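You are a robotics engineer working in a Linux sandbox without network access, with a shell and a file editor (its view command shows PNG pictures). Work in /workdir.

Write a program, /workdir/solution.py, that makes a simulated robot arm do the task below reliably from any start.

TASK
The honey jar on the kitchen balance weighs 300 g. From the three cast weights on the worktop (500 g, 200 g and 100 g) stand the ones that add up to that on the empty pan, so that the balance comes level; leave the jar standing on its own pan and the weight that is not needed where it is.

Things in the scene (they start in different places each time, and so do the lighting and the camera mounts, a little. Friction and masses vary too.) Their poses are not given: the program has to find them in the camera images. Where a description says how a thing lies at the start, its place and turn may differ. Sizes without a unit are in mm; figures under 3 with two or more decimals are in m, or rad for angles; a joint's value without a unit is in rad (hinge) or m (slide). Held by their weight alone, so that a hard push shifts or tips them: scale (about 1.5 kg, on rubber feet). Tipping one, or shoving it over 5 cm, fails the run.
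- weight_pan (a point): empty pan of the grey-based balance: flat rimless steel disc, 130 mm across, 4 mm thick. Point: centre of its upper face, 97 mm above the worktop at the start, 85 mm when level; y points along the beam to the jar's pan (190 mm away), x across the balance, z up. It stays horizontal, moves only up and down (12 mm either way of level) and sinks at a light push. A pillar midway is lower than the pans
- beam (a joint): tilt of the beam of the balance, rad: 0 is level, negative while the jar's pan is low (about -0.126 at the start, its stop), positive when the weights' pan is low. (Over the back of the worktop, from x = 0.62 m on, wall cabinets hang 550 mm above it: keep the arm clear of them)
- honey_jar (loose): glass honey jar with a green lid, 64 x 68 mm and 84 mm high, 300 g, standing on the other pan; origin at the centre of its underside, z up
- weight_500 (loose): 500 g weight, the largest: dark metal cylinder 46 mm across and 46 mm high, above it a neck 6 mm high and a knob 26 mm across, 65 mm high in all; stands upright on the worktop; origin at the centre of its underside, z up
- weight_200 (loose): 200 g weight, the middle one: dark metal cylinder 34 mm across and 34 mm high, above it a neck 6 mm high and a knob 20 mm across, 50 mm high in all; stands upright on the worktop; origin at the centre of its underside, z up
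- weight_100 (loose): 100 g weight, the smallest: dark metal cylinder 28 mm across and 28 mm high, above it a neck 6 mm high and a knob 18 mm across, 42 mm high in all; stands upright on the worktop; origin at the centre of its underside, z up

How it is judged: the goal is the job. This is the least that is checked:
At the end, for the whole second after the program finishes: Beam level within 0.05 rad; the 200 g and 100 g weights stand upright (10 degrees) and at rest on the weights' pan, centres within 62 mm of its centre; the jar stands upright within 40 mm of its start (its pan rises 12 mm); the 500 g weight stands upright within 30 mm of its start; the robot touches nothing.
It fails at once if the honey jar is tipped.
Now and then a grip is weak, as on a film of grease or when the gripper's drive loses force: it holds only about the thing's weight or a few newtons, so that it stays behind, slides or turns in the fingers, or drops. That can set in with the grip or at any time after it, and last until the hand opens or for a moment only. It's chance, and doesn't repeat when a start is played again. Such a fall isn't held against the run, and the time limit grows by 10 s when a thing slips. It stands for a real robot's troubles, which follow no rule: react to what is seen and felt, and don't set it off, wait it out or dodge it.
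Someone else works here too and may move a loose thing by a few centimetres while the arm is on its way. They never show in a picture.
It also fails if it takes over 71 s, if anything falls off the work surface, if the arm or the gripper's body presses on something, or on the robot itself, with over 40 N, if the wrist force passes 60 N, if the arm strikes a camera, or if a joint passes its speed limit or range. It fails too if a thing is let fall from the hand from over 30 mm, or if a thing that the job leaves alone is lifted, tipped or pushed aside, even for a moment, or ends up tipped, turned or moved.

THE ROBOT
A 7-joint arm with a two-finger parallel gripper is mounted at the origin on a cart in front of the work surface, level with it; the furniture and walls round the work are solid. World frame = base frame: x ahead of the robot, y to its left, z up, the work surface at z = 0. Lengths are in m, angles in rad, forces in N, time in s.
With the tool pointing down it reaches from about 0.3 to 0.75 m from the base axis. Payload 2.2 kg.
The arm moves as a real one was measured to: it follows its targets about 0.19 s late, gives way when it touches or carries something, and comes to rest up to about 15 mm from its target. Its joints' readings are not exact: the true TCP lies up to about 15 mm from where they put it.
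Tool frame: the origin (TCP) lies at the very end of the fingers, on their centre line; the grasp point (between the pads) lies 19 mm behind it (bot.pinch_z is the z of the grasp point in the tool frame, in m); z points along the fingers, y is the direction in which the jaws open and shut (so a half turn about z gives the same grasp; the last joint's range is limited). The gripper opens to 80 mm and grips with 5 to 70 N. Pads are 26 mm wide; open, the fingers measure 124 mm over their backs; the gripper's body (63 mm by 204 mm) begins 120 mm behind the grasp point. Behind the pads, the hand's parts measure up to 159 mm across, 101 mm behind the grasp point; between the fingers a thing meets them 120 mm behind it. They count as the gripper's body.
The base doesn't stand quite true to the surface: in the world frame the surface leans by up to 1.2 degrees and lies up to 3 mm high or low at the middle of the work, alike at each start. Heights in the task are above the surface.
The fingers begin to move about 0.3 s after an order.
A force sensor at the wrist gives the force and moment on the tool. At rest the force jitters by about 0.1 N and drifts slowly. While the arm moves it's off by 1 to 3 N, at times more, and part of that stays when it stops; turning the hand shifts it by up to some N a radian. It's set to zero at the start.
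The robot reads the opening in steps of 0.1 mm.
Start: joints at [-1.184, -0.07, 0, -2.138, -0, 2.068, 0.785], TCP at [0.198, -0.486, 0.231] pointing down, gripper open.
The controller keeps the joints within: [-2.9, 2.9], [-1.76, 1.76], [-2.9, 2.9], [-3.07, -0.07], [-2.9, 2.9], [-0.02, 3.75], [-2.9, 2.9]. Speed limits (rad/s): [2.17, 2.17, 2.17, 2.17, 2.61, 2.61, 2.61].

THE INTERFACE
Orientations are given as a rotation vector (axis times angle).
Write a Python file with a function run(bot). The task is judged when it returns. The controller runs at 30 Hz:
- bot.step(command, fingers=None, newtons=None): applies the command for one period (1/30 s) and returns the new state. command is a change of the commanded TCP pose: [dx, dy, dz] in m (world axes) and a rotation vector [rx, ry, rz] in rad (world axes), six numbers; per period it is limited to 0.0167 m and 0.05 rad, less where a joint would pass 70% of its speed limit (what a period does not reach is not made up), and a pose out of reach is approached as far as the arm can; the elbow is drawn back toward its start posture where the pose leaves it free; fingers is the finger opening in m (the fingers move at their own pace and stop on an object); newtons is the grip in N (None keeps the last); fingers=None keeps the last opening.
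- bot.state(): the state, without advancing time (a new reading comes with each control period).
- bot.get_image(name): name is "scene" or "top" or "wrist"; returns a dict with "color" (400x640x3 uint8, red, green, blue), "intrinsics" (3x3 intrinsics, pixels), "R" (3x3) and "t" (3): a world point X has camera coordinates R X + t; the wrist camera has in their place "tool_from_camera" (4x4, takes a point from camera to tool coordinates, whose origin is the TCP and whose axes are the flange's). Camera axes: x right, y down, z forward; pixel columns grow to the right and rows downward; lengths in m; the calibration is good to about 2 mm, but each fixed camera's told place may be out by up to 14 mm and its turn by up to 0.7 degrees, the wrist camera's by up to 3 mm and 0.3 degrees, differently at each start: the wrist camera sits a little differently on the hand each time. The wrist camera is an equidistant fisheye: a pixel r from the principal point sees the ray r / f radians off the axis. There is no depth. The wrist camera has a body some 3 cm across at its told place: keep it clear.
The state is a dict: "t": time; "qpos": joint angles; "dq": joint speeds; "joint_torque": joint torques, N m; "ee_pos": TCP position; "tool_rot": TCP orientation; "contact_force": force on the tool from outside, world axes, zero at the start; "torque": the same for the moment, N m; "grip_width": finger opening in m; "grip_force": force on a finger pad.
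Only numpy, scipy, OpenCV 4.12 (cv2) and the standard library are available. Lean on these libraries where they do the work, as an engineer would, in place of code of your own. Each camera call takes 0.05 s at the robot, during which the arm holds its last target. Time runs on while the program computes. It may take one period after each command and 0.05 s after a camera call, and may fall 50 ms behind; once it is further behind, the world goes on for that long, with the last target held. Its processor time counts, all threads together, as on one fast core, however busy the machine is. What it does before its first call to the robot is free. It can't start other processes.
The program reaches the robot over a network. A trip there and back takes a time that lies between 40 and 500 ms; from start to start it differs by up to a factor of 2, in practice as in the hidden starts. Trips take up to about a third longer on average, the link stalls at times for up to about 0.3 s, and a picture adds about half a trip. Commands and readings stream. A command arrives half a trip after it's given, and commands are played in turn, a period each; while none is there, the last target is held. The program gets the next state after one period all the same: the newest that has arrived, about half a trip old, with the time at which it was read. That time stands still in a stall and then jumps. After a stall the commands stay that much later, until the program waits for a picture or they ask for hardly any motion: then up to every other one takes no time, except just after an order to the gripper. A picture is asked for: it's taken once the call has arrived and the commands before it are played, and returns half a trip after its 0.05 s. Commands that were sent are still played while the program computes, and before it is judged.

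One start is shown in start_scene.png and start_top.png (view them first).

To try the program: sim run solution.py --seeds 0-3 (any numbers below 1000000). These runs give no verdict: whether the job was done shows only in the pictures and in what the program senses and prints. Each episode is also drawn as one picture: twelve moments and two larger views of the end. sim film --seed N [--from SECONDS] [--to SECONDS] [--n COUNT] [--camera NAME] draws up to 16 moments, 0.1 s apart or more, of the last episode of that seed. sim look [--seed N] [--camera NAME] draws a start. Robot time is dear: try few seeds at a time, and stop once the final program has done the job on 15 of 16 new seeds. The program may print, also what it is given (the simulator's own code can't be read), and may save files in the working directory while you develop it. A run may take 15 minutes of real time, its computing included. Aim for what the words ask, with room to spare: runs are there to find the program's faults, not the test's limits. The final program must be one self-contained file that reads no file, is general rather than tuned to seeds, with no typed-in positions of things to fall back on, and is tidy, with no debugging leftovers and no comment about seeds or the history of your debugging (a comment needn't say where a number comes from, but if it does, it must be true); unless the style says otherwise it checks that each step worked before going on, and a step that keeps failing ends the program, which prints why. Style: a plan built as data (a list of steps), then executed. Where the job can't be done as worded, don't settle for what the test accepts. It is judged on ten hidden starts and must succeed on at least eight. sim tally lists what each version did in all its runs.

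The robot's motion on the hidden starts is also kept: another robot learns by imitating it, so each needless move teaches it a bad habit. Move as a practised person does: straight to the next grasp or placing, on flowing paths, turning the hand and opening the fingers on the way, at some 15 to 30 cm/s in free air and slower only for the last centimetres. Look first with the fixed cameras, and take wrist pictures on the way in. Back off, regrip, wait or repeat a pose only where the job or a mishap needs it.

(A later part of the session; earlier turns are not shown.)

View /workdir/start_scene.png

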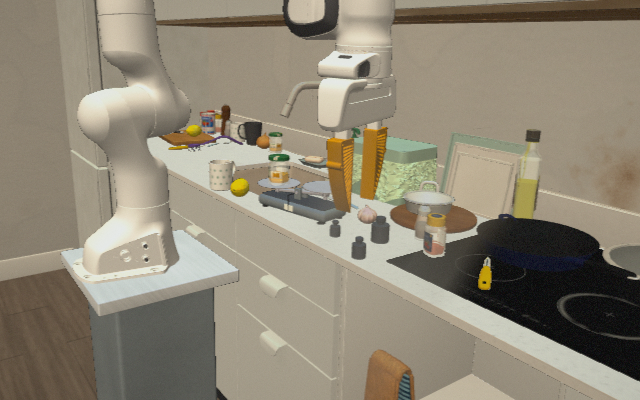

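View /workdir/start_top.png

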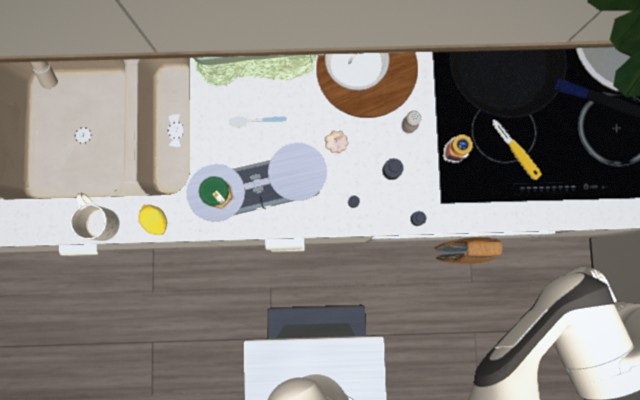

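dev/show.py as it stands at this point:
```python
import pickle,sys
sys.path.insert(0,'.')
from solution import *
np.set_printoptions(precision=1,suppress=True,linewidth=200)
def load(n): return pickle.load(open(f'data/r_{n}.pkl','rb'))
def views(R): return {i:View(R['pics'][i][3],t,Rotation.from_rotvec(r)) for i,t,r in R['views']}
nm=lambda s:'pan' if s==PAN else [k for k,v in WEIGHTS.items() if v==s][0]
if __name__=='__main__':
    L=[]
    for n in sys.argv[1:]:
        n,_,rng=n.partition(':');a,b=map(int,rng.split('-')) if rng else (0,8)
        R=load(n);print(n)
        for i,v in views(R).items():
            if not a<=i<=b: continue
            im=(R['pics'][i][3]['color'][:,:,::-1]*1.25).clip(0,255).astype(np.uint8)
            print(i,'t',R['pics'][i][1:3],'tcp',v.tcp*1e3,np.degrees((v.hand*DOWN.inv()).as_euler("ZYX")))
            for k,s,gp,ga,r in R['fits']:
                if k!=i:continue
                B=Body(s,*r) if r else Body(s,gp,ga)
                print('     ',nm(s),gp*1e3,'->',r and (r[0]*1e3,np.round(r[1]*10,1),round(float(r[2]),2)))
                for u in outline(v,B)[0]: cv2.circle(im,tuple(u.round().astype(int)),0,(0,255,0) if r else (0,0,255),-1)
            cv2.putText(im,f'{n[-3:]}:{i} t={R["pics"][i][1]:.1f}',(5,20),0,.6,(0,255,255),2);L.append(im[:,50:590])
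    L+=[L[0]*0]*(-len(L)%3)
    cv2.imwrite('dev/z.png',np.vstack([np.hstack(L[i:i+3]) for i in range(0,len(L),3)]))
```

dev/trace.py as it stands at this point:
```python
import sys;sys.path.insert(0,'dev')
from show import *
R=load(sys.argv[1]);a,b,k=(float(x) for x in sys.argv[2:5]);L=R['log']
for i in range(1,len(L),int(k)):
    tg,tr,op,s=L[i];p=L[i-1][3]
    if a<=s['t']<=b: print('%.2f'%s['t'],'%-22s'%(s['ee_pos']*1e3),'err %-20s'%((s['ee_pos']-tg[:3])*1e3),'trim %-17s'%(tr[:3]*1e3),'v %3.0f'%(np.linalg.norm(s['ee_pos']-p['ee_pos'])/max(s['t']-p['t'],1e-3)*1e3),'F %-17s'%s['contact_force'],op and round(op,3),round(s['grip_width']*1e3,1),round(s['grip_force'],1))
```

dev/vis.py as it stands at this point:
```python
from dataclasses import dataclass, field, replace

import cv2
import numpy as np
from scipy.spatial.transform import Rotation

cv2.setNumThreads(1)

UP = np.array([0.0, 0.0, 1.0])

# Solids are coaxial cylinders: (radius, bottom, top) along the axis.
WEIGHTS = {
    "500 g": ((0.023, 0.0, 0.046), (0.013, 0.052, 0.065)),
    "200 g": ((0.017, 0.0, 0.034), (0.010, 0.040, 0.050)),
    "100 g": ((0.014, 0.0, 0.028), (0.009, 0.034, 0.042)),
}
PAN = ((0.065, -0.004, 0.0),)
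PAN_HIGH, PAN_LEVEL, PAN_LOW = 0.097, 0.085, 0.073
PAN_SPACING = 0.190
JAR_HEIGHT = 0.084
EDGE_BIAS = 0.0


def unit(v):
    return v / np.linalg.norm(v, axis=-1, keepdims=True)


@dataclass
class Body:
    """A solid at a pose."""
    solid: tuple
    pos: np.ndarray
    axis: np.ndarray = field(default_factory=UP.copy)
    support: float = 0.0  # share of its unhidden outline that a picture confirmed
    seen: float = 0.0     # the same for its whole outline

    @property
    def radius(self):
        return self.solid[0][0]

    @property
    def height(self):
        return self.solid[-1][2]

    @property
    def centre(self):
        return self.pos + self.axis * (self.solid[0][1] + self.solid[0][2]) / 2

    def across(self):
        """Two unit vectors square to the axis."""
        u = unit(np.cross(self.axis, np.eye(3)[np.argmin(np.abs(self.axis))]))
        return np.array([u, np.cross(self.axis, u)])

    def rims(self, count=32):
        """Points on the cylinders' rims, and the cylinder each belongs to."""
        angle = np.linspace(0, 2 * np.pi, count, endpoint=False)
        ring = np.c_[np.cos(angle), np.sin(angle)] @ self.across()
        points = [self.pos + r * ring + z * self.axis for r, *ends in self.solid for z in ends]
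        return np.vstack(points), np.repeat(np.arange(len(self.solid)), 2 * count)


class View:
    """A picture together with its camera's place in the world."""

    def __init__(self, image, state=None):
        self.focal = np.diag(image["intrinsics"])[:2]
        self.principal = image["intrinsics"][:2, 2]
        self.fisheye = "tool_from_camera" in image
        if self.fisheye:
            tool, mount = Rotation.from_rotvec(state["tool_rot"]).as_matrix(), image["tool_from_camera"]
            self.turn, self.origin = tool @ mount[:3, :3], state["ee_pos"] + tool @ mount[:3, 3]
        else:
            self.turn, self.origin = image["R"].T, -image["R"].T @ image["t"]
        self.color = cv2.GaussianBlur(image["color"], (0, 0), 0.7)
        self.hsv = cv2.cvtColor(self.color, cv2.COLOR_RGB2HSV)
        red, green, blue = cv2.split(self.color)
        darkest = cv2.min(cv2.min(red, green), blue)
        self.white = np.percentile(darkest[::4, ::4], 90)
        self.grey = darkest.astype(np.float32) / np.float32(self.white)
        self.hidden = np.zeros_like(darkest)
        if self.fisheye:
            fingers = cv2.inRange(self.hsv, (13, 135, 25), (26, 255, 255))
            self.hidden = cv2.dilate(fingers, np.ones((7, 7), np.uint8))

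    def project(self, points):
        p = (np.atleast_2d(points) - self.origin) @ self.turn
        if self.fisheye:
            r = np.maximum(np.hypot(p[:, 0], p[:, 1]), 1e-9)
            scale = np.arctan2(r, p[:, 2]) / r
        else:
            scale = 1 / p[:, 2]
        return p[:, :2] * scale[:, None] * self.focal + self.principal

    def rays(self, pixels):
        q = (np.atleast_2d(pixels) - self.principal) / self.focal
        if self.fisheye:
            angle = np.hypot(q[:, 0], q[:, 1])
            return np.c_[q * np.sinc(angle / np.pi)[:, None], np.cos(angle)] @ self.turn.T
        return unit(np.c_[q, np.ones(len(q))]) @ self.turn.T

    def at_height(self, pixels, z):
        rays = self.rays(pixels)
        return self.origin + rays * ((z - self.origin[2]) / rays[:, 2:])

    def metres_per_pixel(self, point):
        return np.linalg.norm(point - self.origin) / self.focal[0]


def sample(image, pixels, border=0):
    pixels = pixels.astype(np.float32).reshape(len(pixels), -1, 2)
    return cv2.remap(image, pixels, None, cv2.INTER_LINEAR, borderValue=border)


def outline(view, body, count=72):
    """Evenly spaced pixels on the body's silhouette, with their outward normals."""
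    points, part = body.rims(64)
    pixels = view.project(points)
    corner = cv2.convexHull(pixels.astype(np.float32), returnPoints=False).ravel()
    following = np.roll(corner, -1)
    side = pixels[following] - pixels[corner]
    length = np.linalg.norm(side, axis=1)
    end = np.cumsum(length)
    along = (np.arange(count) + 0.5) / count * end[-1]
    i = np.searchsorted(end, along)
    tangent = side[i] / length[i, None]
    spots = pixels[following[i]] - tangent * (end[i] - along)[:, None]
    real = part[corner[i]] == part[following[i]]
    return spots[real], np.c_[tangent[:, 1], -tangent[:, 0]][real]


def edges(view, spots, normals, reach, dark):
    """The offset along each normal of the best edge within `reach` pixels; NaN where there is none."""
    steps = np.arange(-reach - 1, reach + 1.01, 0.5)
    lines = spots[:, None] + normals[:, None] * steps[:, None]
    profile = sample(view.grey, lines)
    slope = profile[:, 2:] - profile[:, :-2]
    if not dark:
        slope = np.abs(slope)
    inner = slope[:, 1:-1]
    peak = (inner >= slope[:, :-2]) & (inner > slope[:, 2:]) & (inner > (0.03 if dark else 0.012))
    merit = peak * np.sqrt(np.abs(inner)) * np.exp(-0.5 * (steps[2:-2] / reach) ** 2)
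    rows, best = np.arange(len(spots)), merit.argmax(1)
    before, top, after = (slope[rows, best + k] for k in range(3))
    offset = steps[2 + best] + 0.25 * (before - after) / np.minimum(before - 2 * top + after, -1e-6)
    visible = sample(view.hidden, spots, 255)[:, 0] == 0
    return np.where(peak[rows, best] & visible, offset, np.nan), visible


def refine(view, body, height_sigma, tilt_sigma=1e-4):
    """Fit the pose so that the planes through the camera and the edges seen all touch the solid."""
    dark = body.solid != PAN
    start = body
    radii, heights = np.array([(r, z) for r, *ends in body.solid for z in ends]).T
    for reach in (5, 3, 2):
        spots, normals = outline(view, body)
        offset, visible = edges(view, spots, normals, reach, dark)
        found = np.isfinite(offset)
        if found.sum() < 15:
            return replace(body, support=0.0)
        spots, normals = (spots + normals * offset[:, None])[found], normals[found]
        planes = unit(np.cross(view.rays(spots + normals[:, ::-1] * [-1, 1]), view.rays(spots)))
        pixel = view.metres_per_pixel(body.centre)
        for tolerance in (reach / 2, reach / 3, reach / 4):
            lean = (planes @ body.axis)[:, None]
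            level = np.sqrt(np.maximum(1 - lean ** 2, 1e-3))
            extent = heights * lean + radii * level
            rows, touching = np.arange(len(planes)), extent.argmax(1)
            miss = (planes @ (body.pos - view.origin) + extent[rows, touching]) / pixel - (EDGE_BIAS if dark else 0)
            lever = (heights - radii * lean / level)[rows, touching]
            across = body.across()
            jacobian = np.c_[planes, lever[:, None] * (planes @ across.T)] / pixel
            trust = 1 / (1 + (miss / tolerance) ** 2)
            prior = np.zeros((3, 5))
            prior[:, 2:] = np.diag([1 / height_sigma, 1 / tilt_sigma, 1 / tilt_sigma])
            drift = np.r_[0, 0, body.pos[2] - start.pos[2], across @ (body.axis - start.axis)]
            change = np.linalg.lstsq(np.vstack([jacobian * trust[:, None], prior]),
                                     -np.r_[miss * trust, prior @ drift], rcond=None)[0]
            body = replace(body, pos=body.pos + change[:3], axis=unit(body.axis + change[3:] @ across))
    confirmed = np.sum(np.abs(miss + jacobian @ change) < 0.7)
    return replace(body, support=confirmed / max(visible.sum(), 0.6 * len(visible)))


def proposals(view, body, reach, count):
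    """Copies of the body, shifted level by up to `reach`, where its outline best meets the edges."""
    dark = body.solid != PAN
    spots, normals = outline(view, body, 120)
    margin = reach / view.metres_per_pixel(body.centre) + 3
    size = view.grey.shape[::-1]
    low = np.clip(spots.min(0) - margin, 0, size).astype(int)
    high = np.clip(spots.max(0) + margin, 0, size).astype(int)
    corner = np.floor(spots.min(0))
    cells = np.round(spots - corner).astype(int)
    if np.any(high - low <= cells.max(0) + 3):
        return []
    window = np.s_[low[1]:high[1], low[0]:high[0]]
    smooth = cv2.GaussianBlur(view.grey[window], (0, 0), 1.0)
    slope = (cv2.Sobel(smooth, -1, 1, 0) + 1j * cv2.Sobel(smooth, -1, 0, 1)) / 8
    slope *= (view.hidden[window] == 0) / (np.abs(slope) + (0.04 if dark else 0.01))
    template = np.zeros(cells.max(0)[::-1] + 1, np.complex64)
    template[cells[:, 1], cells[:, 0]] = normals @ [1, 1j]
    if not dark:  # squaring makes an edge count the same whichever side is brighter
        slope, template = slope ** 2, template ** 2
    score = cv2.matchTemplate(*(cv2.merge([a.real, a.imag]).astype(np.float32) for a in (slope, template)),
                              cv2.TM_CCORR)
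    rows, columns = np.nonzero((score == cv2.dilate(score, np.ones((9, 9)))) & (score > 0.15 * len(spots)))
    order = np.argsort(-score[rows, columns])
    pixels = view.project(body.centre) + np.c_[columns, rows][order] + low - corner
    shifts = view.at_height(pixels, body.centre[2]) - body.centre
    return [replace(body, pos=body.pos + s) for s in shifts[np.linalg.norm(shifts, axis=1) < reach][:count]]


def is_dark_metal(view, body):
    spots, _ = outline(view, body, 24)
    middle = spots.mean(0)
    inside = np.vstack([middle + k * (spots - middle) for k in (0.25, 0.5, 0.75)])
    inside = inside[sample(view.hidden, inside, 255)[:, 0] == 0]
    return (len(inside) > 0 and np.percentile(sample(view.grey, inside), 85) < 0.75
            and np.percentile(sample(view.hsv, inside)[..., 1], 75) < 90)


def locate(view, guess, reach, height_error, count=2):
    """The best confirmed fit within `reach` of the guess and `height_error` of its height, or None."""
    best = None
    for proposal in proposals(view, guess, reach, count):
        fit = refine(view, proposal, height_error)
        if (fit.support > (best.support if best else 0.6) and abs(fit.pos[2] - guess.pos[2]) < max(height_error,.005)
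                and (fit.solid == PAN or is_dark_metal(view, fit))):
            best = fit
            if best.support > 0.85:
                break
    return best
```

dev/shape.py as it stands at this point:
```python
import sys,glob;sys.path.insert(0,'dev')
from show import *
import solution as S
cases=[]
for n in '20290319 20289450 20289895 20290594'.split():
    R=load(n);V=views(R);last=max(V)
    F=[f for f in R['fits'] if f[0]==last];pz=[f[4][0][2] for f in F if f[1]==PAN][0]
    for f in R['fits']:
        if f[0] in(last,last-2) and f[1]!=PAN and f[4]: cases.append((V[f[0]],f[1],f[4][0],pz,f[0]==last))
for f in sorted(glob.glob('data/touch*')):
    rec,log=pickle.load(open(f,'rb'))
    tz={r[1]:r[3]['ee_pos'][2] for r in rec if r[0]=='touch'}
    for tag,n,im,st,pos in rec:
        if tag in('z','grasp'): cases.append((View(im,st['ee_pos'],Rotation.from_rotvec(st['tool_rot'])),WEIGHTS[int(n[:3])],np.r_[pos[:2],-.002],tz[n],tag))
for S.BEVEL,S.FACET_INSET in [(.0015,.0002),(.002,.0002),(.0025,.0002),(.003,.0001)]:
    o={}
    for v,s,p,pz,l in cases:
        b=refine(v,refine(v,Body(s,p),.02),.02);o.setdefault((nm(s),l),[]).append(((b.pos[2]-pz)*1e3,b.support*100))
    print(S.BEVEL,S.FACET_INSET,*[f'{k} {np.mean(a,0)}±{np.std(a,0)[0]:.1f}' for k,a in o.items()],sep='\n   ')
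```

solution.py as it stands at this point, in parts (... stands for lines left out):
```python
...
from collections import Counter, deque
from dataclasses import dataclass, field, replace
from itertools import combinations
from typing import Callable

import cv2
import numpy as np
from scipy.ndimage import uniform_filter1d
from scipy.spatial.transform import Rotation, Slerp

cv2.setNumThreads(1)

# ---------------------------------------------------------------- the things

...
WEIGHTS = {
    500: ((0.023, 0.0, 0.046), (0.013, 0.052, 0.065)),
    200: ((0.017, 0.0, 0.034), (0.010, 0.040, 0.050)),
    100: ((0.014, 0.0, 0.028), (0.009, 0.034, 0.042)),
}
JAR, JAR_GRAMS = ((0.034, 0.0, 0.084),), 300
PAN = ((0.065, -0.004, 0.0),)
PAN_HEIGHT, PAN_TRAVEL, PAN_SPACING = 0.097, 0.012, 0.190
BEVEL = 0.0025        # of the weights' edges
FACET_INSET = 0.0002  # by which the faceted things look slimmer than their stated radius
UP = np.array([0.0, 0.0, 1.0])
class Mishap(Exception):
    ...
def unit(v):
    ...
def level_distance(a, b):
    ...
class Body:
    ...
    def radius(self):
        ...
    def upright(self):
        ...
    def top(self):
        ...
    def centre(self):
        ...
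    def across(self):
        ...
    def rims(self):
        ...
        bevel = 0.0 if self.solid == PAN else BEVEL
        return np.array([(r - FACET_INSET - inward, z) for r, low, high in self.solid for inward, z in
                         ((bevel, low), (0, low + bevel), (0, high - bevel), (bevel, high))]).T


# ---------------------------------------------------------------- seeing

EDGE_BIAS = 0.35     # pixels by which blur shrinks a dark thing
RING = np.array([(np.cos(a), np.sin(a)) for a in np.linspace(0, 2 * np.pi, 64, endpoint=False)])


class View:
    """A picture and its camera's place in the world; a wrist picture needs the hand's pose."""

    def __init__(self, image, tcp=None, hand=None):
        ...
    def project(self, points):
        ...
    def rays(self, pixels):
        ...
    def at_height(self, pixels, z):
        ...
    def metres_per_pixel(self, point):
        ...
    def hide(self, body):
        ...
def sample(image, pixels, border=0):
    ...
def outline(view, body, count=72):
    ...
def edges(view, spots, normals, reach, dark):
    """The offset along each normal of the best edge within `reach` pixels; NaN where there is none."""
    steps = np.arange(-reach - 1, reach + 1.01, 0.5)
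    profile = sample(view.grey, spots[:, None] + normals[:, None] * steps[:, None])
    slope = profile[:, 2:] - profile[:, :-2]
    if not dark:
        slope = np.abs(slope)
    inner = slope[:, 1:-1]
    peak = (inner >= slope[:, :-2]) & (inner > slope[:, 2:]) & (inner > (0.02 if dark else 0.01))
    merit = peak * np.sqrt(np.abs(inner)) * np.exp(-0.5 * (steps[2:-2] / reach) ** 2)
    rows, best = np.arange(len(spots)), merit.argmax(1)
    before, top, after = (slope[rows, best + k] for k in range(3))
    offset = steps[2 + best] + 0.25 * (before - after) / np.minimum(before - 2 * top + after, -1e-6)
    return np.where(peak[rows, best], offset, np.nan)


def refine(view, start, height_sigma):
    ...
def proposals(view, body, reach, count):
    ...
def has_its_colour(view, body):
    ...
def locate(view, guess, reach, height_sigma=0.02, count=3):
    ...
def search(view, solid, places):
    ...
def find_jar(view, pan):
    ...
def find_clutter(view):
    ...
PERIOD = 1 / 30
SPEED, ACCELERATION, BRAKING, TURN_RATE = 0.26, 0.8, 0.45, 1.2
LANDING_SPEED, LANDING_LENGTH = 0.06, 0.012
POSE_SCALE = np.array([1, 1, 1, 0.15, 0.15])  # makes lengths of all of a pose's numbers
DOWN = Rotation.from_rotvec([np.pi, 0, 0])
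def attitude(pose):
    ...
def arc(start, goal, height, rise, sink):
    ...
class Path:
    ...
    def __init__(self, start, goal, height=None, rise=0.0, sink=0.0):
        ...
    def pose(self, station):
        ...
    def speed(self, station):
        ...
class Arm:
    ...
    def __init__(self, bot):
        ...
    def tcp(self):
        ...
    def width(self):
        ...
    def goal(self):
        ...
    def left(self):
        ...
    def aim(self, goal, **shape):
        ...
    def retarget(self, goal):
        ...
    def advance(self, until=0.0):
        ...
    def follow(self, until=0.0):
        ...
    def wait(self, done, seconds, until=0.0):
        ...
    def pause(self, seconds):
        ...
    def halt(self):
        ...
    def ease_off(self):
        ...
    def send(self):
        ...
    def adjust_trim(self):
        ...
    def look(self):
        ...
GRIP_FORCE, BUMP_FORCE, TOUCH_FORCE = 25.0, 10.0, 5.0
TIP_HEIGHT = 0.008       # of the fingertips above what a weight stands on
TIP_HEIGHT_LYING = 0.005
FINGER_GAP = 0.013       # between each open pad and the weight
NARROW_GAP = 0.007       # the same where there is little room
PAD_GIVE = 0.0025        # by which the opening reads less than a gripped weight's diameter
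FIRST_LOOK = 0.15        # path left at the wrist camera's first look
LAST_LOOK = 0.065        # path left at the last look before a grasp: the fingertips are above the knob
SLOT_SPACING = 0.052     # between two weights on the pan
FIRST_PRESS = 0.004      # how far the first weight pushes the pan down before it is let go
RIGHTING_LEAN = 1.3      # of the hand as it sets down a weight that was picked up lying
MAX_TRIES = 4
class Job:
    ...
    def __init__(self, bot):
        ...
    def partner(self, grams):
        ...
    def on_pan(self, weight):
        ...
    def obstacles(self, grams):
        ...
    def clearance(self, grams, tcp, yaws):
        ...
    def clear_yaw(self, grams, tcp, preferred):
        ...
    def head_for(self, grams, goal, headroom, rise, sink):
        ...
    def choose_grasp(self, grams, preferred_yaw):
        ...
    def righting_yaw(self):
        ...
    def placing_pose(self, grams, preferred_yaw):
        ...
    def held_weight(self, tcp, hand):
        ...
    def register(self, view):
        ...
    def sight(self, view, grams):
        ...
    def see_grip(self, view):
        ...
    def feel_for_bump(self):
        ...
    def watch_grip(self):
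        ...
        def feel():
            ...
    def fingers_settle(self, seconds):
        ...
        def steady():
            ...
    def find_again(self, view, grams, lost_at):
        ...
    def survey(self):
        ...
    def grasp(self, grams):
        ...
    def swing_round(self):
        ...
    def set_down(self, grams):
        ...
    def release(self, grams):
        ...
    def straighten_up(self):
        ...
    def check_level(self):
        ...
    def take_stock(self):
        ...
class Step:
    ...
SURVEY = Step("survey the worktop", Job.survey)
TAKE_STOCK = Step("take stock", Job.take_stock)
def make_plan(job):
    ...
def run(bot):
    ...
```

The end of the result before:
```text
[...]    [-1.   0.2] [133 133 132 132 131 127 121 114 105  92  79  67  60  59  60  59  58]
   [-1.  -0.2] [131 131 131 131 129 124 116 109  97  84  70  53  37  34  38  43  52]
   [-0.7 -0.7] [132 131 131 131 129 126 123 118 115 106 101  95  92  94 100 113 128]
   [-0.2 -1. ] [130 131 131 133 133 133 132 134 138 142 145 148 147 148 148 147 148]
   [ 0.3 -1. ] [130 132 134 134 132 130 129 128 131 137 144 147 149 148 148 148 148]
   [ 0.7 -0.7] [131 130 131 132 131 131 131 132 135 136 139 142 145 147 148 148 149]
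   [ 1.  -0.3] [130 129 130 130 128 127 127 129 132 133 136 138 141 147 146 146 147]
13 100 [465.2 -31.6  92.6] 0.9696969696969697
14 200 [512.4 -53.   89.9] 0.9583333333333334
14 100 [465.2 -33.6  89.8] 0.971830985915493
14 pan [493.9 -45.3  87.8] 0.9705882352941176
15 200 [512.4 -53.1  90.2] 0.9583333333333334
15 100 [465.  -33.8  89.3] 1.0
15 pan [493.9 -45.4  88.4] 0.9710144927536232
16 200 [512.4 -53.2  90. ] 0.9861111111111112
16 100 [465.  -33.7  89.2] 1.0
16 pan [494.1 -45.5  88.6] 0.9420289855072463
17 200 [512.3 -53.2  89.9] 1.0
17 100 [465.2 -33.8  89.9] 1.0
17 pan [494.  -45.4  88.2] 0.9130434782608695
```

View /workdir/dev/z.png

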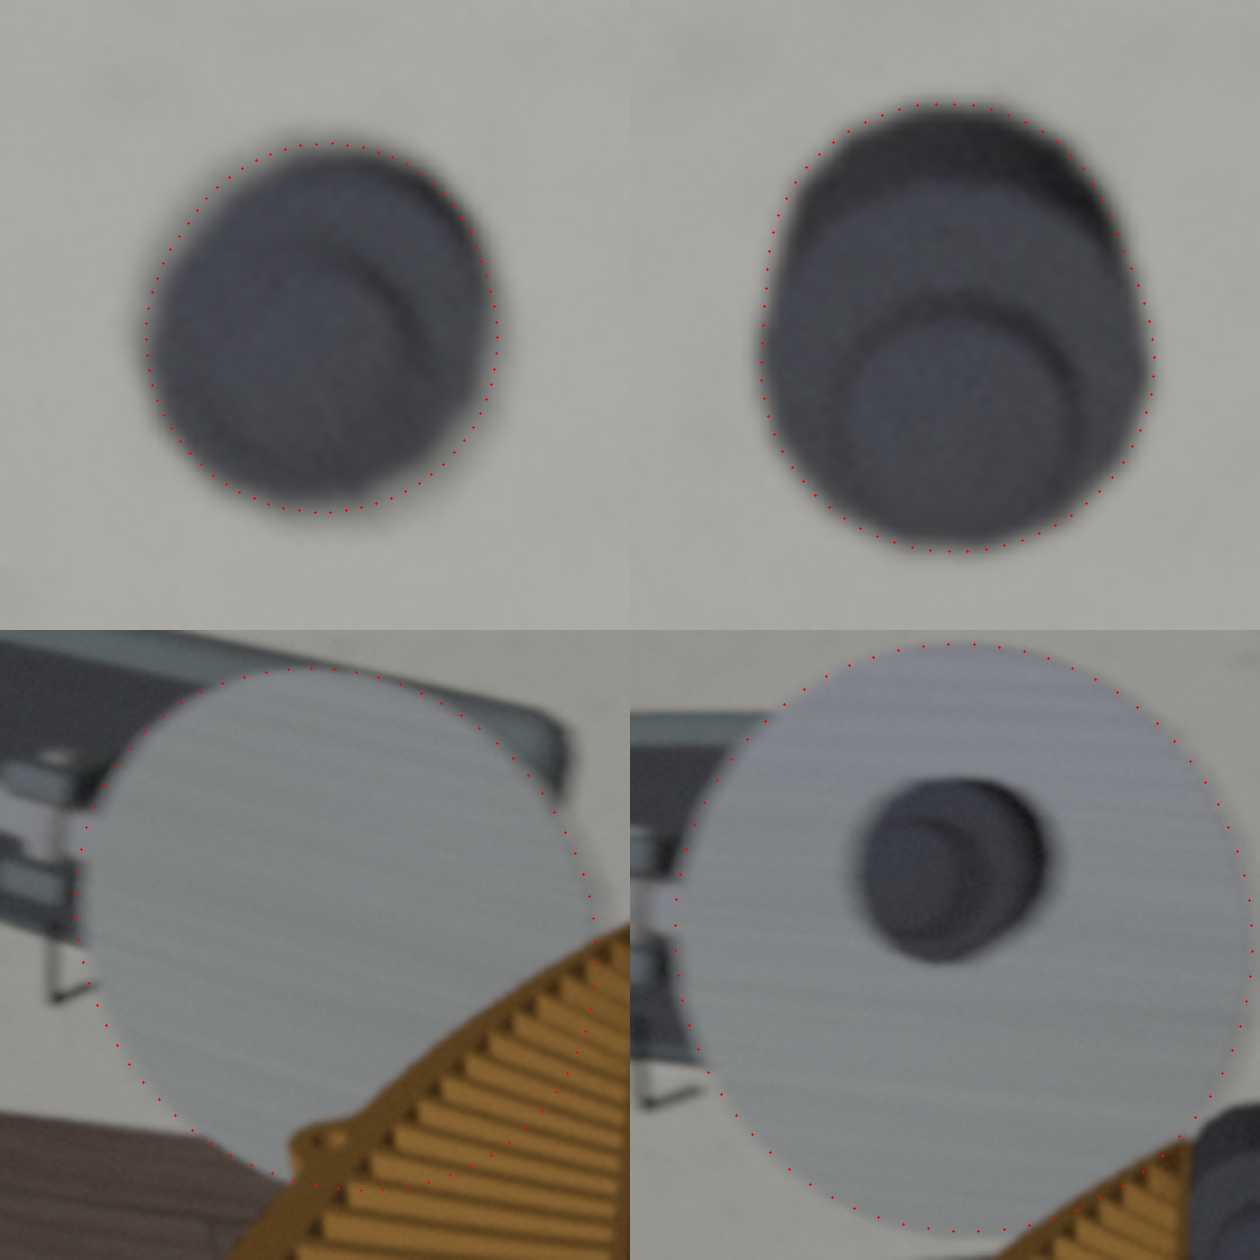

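```bash
cd /workdir; python3 - <<'E'
s=open('solution.py').read()
def rep(a,b):
    global s
    assert s.count(a)==1,a
    s=s.replace(a,b)
rep("from scipy.ndimage import uniform_filter1d","from scipy.ndimage import gaussian_filter1d, uniform_filter1d")
rep('''    steps = np.arange(-reach - 1, reach + 1.01, 0.5)
    profile = sample(view.grey, spots[:, None] + normals[:, None] * steps[:, None])
    slope = profile[:, 2:] - profile[:, :-2]
''','''    steps = np.arange(-reach - 3.5, reach + 3.51, 0.5)
    light = sample(view.grey, spots[:, None] + normals[:, None] * steps[:, None]) ** GAMMA
    slope = gaussian_filter1d(light, 2 * EDGE_SMOOTHING, axis=1, order=1, mode="nearest")[:, 6:-6]
    steps = steps[7:-7]
''')
rep("(0.02 if dark else 0.01)","(0.01 if dark else 0.004)")
rep("steps[2:-2] / reach","steps / reach");rep("steps[2 + best]","steps[best]")
rep("EDGE_BIAS = 0.35     # pixels by which blur shrinks a dark thing","EDGE_BIAS = 0.0\nGAMMA = 2.2           # edges are placed in linear light, where motion blur is symmetric\nEDGE_SMOOTHING = 1.2  # pixels")
open('solution.py','w').write(s)
E
cat > dev/ev.py <<'E'
import sys,glob;sys.path.insert(0,'dev')
from show import *
import solution as S
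runs=[]
for n in '20772862 20290319 20289450 20289895 20290594 20395216 20692832 20011298 20013630 20014792'.split():
    R=load(n);V=views(R);last=max(V);C=[]
    sp={i:None for i in V}
    for f in R['fits']:
        if f[0] in V and f[4] and f[4][2]>.6 and abs(f[4][1][2])>.99:
            v=V[f[0]];p=f[4][0];d=level_distance(p,v.tcp)
            if f[1]==PAN: k='panfinal' if f[0]==last else 'pancarry' if d>.05 else None
            elif p[2]<.03: k=('near%d'%nm(f[1]) if d<.05 and v.tcp[2]<.125 and v.tcp[2]>.09 else 'far' if f[0]==min(V) else None)
            elif f[0]==last: k='fin%d'%nm(f[1])
            elif d<.03 and v.tcp[2]<.135 and nm(f[1])==200 and p[2]<.11: k='rel200'
            else: k=None
            if k: C.append((k,v,Body(f[1],p)))
    runs.append(C)
T=[]
for f in sorted(glob.glob('data/touch*')):
    rec,log=pickle.load(open(f,'rb'))
    tz={r[1]:r[3]['ee_pos'][2] for r in rec if r[0]=='touch'}
    for tag,n,im,st,pos in rec:
        if tag in('z','grasp','hi'): T.append((tag+n[:3],View(im,st['ee_pos'],Rotation.from_rotvec(st['tool_rot'])),Body(WEIGHTS[int(n[:3])],np.r_[pos[:2],.002]),tz[n]))
for S.GAMMA,S.EDGE_SMOOTHING,S.EDGE_BIAS in [(1,.4,.35),(2.2,.6,0),(2.2,1.2,0),(2.2,1.8,0)]:
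    o={};first=[]
    for C in runs:
        F=[(k,refine(v,refine(v,b,.02),.02)) for k,v,b in C];z0=[b.pos[2] for k,b in F if k=='panfinal'][0]-.085
        for k,b in F:
            e=(b.pos[2]-z0-{'panc':.097,'rel2':.097,'panf':.085,'fin1':.085,'fin2':.085}.get(k[:4],0))*1e3
            o.setdefault(k,[]).append((e,b.support*100))
            if C is runs[0]:first.append(f'{k} {e:.1f}/{b.support:.2f}')
    for k,v,b,z in T:
        b=refine(v,refine(v,b,.02),.02);o.setdefault(k,[]).append(((b.pos[2]-z)*1e3,b.support*100))
    print(S.GAMMA,S.EDGE_SMOOTHING,S.EDGE_BIAS,*[f'{k} {np.mean(a,0)}±{np.std(a,0)[0]:.1f}' for k,a in o.items()],sep=' | ');print('    blurry:',*first,'\n')
E
python3 dev/ev.py
```

```text
1 | 0.4 | 0.35 | far [-0.3 99.3]±4.5 | near200 [ 0.4 95.6]±4.4 | pancarry [-3.2 88.8]±2.6 | rel200 [ 4.3 96.1]±1.6 | near100 [ 1.1 99.9]±3.9 | fin200 [ 3.4 99.4]±2.2 | fin100 [  2.5 100. ]±1.8 | panfinal [ 0. 98.]±0.0 | hi200 [-1.4  7.4]±1.6 | z200 [-0.1 98.8]±1.5 | grasp200 [ 0.5 98. ]±1.0 | hi100 [-2.4 33.3]±0.9 | z100 [ -1. 100.]±1.2 | grasp100 [-0.1 97. ]±0.7
    blurry: far -8.6/0.92 far -13.1/0.93 far -10.0/1.00 near200 -8.9/0.58 near200 -5.2/0.97 pancarry -8.4/0.80 rel200 4.5/0.94 near100 -2.8/1.00 pancarry -3.6/0.86 fin200 2.3/0.96 fin100 1.7/1.00 panfinal 0.0/0.97 

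2.2 | 0.6 | 0 | far [  3.9 100. ]±3.0 | near200 [ 3.7 96.8]±2.9 | pancarry [-3.5 86.5]±2.5 | rel200 [ 5.5 96.8]±1.3 | near100 [  5.1 100. ]±3.2 | fin200 [ 4.4 99.6]±1.7 | fin100 [  5.5 100. ]±1.4 | panfinal [ 0.  98.1]±0.0 | hi200 [-2.2  0. ]±0.7 | z200 [  2. 100.]±1.7 | grasp200 [ 1.6 99. ]±1.1 | hi100 [-1.3 33.3]±2.5 | z100 [  1.4 100. ]±0.8 | grasp100 [ 1.3 97.9]±0.8
    blurry: far -2.9/1.00 far -4.0/1.00 far -1.7/1.00 near200 -0.8/0.69 near200 -0.1/1.00 pancarry -9.4/0.88 rel200 5.8/0.94 near100 1.7/1.00 pancarry -5.3/0.90 fin200 3.1/0.97 fin100 4.7/1.00 panfinal 0.0/0.97 

2.2 | 1.2 | 0 | far [  4. 100.]±2.6 | near200 [ 3.6 98.5]±2.8 | pancarry [-3.5 84.6]±2.5 | rel200 [ 5.5 96.4]±1.3 | near100 [  5. 100.]±3.0 | fin200 [ 4.3 99.6]±1.6 | fin100 [  5.4 100. ]±1.3 | panfinal [ 0.  97.2]±0.0 | hi200 [-2.2  0. ]±0.7 | z200 [  2. 100.]±1.8 | grasp200 [ 1.6 99. ]±1.1 | hi100 [-1.3 33.3]±2.5 | z100 [  1.4 100. ]±0.8 | grasp100 [ 1.3 97.9]±0.8
    blurry: far -1.4/1.00 far -2.1/1.00 far -0.7/1.00 near200 -1.5/0.90 near200 0.3/0.99 pancarry -9.8/0.76 rel200 6.0/0.92 near100 2.0/1.00 pancarry -4.9/0.92 fin200 3.3/0.97 fin100 4.9/1.00 panfinal 0.0/0.97 

2.2 | 1.8 | 0 | far [  4.1 100. ]±2.3 | near200 [ 3.6 99. ]±2.9 | pancarry [-3.5 82. ]±2.6 | rel200 [ 5.4 96.5]±1.3 | near100 [  5.1 100. ]±3.0 | fin200 [ 4.3 99.4]±1.6 | fin100 [ 5.4 99.8]±1.3 | panfinal [ 0.  96.1]±0.0 | hi200 [-2.2  0. ]±0.7 | z200 [  2.1 100. ]±1.8 | grasp200 [ 1.6 98.5]±1.2 | hi100 [-1.2 33.3]±2.5 | z100 [  1.4 100. ]±0.8 | grasp100 [ 1.3 97.9]±0.7
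    blurry: far -0.8/1.00 far -0.7/1.00 far -0.4/1.00 near200 -1.7/0.94 near200 0.4/0.97 pancarry -10.3/0.73 rel200 6.0/0.92 near100 2.1/1.00 pancarry -3.3/0.90 fin200 3.1/0.97 fin100 4.8/1.00 panfinal 0.0/0.96
```

```bash
cd /workdir; python3 dev/trace.py 20772862 15 18.2 2 | cut -c1-140; python3 dev/show.py 20770511:1-30 | grep -v None | grep -v "^ *500"; python3 dev/show.py 20770511:4-21 >/dev/null
```

View /workdir/dev/z.png

```text
15.04 [ 441.3 -111.7  134.3] err [-15.9 -56.6   2.3]  trim [ 0.  0. -0.]     v 273 F [ 0.  -0.7 -0.2]  0.0 25.3 25.0
15.24 [451.9 -63.6 132.1]    err [ -8.5 -20.4   4.4]  trim [ 0.1 -0.   0.1]  v 183 F [ 0.2  2.8 -0.8]  0.0 29.6 0.0
15.31 [453.2 -56.3 131.2]    err [ -8.9 -21.8   9.7]  trim [ 0.6 -0.1  0.4]  v  90 F [ 0.4  1.8 -0.1]  0.0 29.9 0.1
15.38 [453.7 -53.2 130.3]    err [ -9.3 -23.8  16.2]  trim [ 1.1 -0.2  0.5]  v  41 F [-0.1  0.3  0.3]  0.0 29.9 0.0
15.44 [454.  -50.5 128.7]    err [ -9.3 -23.   21.6]  trim [ 1.6 -0.3  0.8]  v  53 F [ 0.  -1.4  0.3]  0.0 29.9 0.0
15.51 [454.2 -46.  125.8]    err [ -9.  -18.8  24. ]  trim [ 2.3 -0.3  1.2]  v  88 F [-0.4 -0.8  0.2]  0.0 29.9 0.0
15.57 [455.3 -40.8 121.4]    err [ -7.8 -13.5  23.6]  trim [ 3.1 -0.2  1.7]  v 107 F [0.1 0.2 1.3]     0.0 27.8 0.3
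15.64 [456.7 -36.1 115.9]    err [-6.3 -8.8 21.5]     trim [3.9 0.2 2.2]     v 110 F [1.5 0.9 1.5]     0.0 22.3 0.0
15.71 [458.1 -32.9 110.3]    err [-5.  -5.6 17.9]     trim [4.6 0.7 2.5]     v  93 F [0.7 1.3 0.8]     0.0 15.9 3.0
15.78 [458.9 -31.1 105.1]    err [-4.2 -3.9 12.7]     trim [0.3 0.3 0. ]     v  79 F [ 0.3 -0.6  1.1]  0.0 13.9 25.3
15.84 [461.  -30.9 104.7]    err [-2.1 -3.6 10.9]     trim [ 0.2  0.2 -0. ]  v  51 F [-0.6 -0.4  7.1]  0.0 13.9 26.1
15.91 [462.4 -30.7 104.8]    err [-0.6 -3.5  5.6]     trim [ 0.3  0.7 -0.6]  v  17 F [-0.6 -0.4  4.7]  0.0 13.9 25.9
15.97 [462.7 -30.7 104.4]    err [ 0.1 -0.1 -2.9]     trim [ 0.   0.2 -0.4]  v   5 F [-1.6  0.1 10.1]  0.0 13.9 26.4
16.04 [462.8 -30.6 104.6]    err [ 0.2  0.  -4.1]     trim [ 0.   0.2 -0.4]  v   2 F [-1.6 -0.4  7.9]  0.0 13.9 26.2
16.11 [463.  -30.7 104.9]    err [ 0.4 -0.1 -9.1]     trim [ 0.   0.5 -0.4]  v   8 F [-0.4  0.8  3. ]  0.0 13.9 25.9
16.18 [463.  -31.1 105. ]    err [  0.5  -0.5 -18. ]  trim [-0.   0.7 -0.2]  v   6 F [0.2 0.6 1.9]     0.0 13.9 25.8
16.24 [463.1 -31.6 105.2]    err [  0.5  -1.  -29.8]  trim [-0.1  0.9 -0.1]  v   9 F [0.3 0.  0.3]     0.0 13.9 25.7
16.31 [463.6 -32.  106.1]    err [  1.   -1.6 -39.5]  trim [-0.2  1.1  0.1]  v  23 F [ 0.3 -0.  -0.3]  0.0 13.9 25.6
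16.38 [463.6 -32.4 109.2]    err [  1.   -2.3 -45.1]  trim [-0.3  1.3  0.1]  v  58 F [ 0.6  0.2 -1.8]  0.0 13.9 25.6
16.58 [465.3 -33.3 135.7]    err [  2.5  -3.3 -23.6]  trim [-0.6  1.6  0.1]  v 136 F [ 0.9 -0.3 -0.3]  0.0 13.9 25.5
16.65 [466.2 -33.3 143.9]    err [  3.1  -3.2 -19.5]  trim [-1.   2.   0.1]  v 115 F [-0.   0.1 -0. ]  0.0 13.9 25.5
16.72 [466.3 -33.2 149.1]    err [  2.8  -3.7 -14.8]  trim [-1.5  2.4  0.2]  v  66 F [-0.5  0.2  0.4]  0.0 13.9 25.5
16.78 [465.5 -33.  152.1]    err [ 1.8 -3.7 -8.2]     trim [-2.   2.8  0.7]  v  43 F [-0.4 -0.2 -0.8]  0.0 13.9 25.5
16.85 [464.7 -32.8 154.2]    err [ 0.8 -3.6  0.7]     trim [-2.2  3.2  1. ]  v  32 F [-0.   0.2 -0.3]  0.0 13.9 25.5
16.92 [464.5 -32.4 155.4]    err [ 0.2 -3.  12.2]     trim [-2.5  3.5  1.2]  v  13 F [-0.2  0.2 -0.3]  0.0 13.9 25.5
16.98 [464.4 -31.8 155.3]    err [-0.2 -2.  21.6]     trim [-2.6  3.9  1.3]  v  11 F [ 0.5 -0.2 -0.8]  0.0 13.9 25.5
17.05 [463.2 -31.2 153.9]    err [-1.5 -1.1 27.3]     trim [-2.5  4.2  1.3]  v  38 F [ 0.3 -0.3  0.2]  0.0 13.9 25.5
17.12 [460.9 -30.4 150. ]    err [-3.9 -0.2 28.2]     trim [-2.2  4.3  1.3]  v  78 F [-0.1 -0.1  0.1]  0.0 13.9 25.5
17.18 [459.4 -29.8 143.9]    err [-5.4  0.4 26. ]     trim [-1.6  4.4  1.3]  v 103 F [ 0.3 -0.9 -0.7]  0.0 13.9 25.5
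17.25 [458.4 -29.3 136.3]    err [-6.4  1.  22. ]     trim [-0.9  4.4  1.3]  v 117 F [-0.3 -0.4 -0.9]  0.0 13.9 25.5
17.32 [457.7 -28.9 128.8]    err [-7.2  1.5 16.5]     trim [-0.1  4.3  1.3]  v 110 F [-2.7  0.4  6.9]  0.0 13.9 25.9
17.38 [457.9 -28.7 123.1]    err [-7.   1.6 10.8]     trim [0.7 4.1 1.3]     v  82 F [-0.3 -0.1 -1. ]  0.054 13.9 25.5
17.45 [458.4 -28.5 118.6]    err [-6.5  1.8  6.3]     trim [1.5 3.9 1.3]     v  63 F [-0.4 -0.6  0.1]  0.054 13.9 25.6
17.52 [459.  -28.4 115.3]    err [-5.9  1.9  3. ]     trim [2.3 3.6 1.3]     v  46 F [ 0.6 -0.1 -0.3]  0.054 13.9 25.6
17.58 [459.2 -28.4 113.3]    err [-5.6  1.9  1. ]     trim [3.1 3.4 1.3]     v  26 F [0.4 0.3 0.2]     0.054 13.9 25.6
17.65 [459.5 -28.4 112.4]    err [-5.4  2.   0.1]     trim [3.8 3.1 1.3]     v  10 F [ 0.4  0.1 -0.1]  0.054 13.9 25.6
17.72 [459.6 -28.4 112.3]    err [-5.2  1.9  0. ]     trim [4.5 2.8 1.3]     v   3 F [0.2 0.  0.4]     0.054 15.6 4.9
17.78 [460.1 -28.4 112.5]    err [-4.8  1.9  0.2]     trim [5.2 2.6 1.3]     v   8 F [0.5 0.1 0.5]     0.054 20.8 0.0
17.85 [460.6 -28.6 112.9]    err [-4.3  1.8  0.6]     trim [5.8 2.3 1.3]     v  10 F [ 0.1 -0.1  0.3]  0.054 27.1 0.0
17.92 [461.1 -28.7 113.2]    err [-3.8  1.6 -0.3]     trim [ 0.3 -0.1 -0.1]  v  10 F [-0.   0.   0.5]  0.054 33.7 0.0
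17.98 [461.6 -28.9 113.5]    err [-3.3  1.4 -5.1]     trim [ 0.7 -0.3 -0.2]  v  10 F [ 0.2 -0.2  0.1]  0.054 40.3 0.0
18.05 [462.  -29.2 113.6]    err [ -2.9   1.1 -13.7]  trim [ 1.1 -0.5 -0.3]  v   5 F [0.8 0.2 0.3]     0.054 47.0 0.0
18.12 [461.9 -30.  113.7]    err [ -2.9   0.3 -25.6]  trim [ 1.5 -0.5 -0.3]  v  14 F [ 0.2 -0.2  0.2]  0.054 52.1 0.0
18.18 [462.4 -31.  114.1]    err [ -2.5  -0.7 -36.2]  trim [ 1.8 -0.5 -0.3]  v  21 F [-0.1 -0.4 -0.4]  0.054 53.6 0.0
20770511
1 t (2.0167, 2.1833) tcp [ 438.9 -220.2  138.5] [-14.3   0.5  -0.1]
      200 [ 522.4 -143.8    0. ] -> (array([ 526.3, -164.8,    6. ]), array([-0.,  0., 10.]), 1.0)
      100 [ 410.9 -268.     0. ] -> (array([ 414.5, -292.7,    3.9]), array([-0.,  0., 10.]), 1.0)
2 t (2.55, 2.7083) tcp [ 493.1 -177.1  107.9] [-3.2  0.3  0.1]
      200 [ 526.3 -164.8    6. ] -> (array([ 527.2, -162.9,    5.7]), array([ 0.,  0., 10.]), 1.0)
3 t (5.975, 6.1333) tcp [503.   15.  155.2] [ 2.4 -0.1 -0.7]
      100 [ 414.5 -292.7    3.9] -> (array([ 425.3, -289.1,   10.4]), array([-0.,  0., 10.]), 0.97)
      200 [ 533.7 -178.6   22.7] -> (array([ 548.8, -231.8,   30. ]), array([-1.4,  9.9, -0. ]), 0.83)
      200 [519.1 -70.   23. ] -> (array([ 546.9, -230.8,   31.4]), array([-0.3, 10. , -0. ]), 0.84)
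      200 [527.3 -68.8  23. ] -> (array([ 549. , -234.7,   26.8]), array([-1.9,  9.8, -0. ]), 0.62)
      200 [525.7 -36.8  23. ] -> (array([ 606. , -188.9,   24. ]), array([ -0.5, -10. ,  -0. ]), 0.65)
      200 [510.  -39.9  23. ] -> (array([ 599.8, -185.3,   31.4]), array([ 4.4, -9. ,  0. ]), 0.63)
4 t (7.25, 7.4083) tcp [502.2  17.1 169.9] [ 2.5 -0.5 -0.9]
      200 [ 546.9 -230.8   31.4] -> (array([ 547.4, -231.3,   32.6]), array([-0.4, 10. , -0. ]), 0.97)
5 t (9.0083, 9.175) tcp [ 539.1 -187.2  125.4] [81.8 -0.   0.4]
      200 [ 547.4 -231.3   32.6] -> (array([ 538.2, -234.5,   23.4]), array([-0.4, 10. , -0. ]), 0.96)
6 t (13.575, 13.7417) tcp [512.   -8.4 167.1] [ 82.8 -60.3   1.9]
      pan [469.7  48.4 103. ] -> (array([465.3,  41.9,  99.8]), array([ 0., -0., 10.]), 0.77)
7 t (17.7417, 17.9) tcp [493.   13.3 188.9] [83.7 -5.4  1.1]
      200 [499.2  21.8 100.4] -> (array([506. ,  23.7,  99.4]), array([-0.,  0., 10.]), 0.97)
8 t (19.4667, 19.625) tcp [ 426.5 -274.2  133. ] [57.3 -0.7  0.3]
      100 [ 425.3 -289.1   10.4] -> (array([ 413.8, -289. ,    2.9]), array([-0.,  0., 10.]), 1.0)
9 t (23.2917, 23.45) tcp [451.6  11.9 149.9] [11.2 -0.  -0.5]
      200 [506.   23.7  99.4] -> (array([506. ,  26.5, 102.7]), array([-0.,  0., 10.]), 1.0)
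      100 [445.3 -83.   16.8] -> (array([477.7, -75.6,  15.5]), array([ 0.8, 10. , -0. ]), 0.61)
      100 [450.7 -55.7  16.8] -> (array([487.4, -36.5,  18.3]), array([-3.7, -9.3,  0. ]), 0.96)
10 t (24.1917, 24.3583) tcp [452.2  14.5 164.2] [11.4 -0.3 -0.5]
      100 [487.4 -36.5  18.3] -> (array([489.1, -36.9,  21.2]), array([-3.7, -9.3,  0. ]), 1.0)
11 t (26.2583, 26.425) tcp [481.8 -52.6 101.9] [-98.3   0.4  -0.9]
      100 [489.1 -36.9  21.2] -> (array([486.3, -38.2,  19.9]), array([-3.6, -9.3,  0. ]), 0.98)
12 t (32.8583, 33.0167) tcp [435.1  19.4 169.4] [ 82.5 -46.7   0.9]
      pan [465.3  41.9  99.8] -> (array([465.4,  49.7,  97.4]), array([ 0.,  0., 10.]), 0.77)
13 t (37.2833, 37.4417) tcp [421.   22.9 186.2] [83.4 -5.3  1.1]
      100 [427.8  38.2  89.1] -> (array([442.8,  44.3,  88.2]), array([ 0.,  0., 10.]), 1.0)
14 t (37.6417, 37.8) tcp [426.6  22.1 193.4] [83.4 -1.2  0.2]
      200 [506.   26.5 102.7] -> (array([506.5,  23.5,  88. ]), array([-0.,  0., 10.]), 1.0)
      100 [442.8  44.3  88.2] -> (array([442.5,  43. ,  87.6]), array([-0.,  0., 10.]), 1.0)
      pan [465.4  49.7  97.4] -> (array([471.4,  53.9,  89.9]), array([ 0.,  0., 10.]), 1.0)
15 t (38.0, 38.1667) tcp [426.6  20.5 194.1] [83.3 -0.9  0.2]
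      200 [506.   26.5 102.7] -> (array([506.6,  23.5,  88.5]), array([-0.,  0., 10.]), 1.0)
      100 [442.8  44.3  88.2] -> (array([442.7,  42.9,  86.6]), array([-0.,  0., 10.]), 1.0)
      pan [465.4  49.7  97.4] -> (array([471.5,  54. ,  89.7]), array([ 0.,  0., 10.]), 0.98)
```

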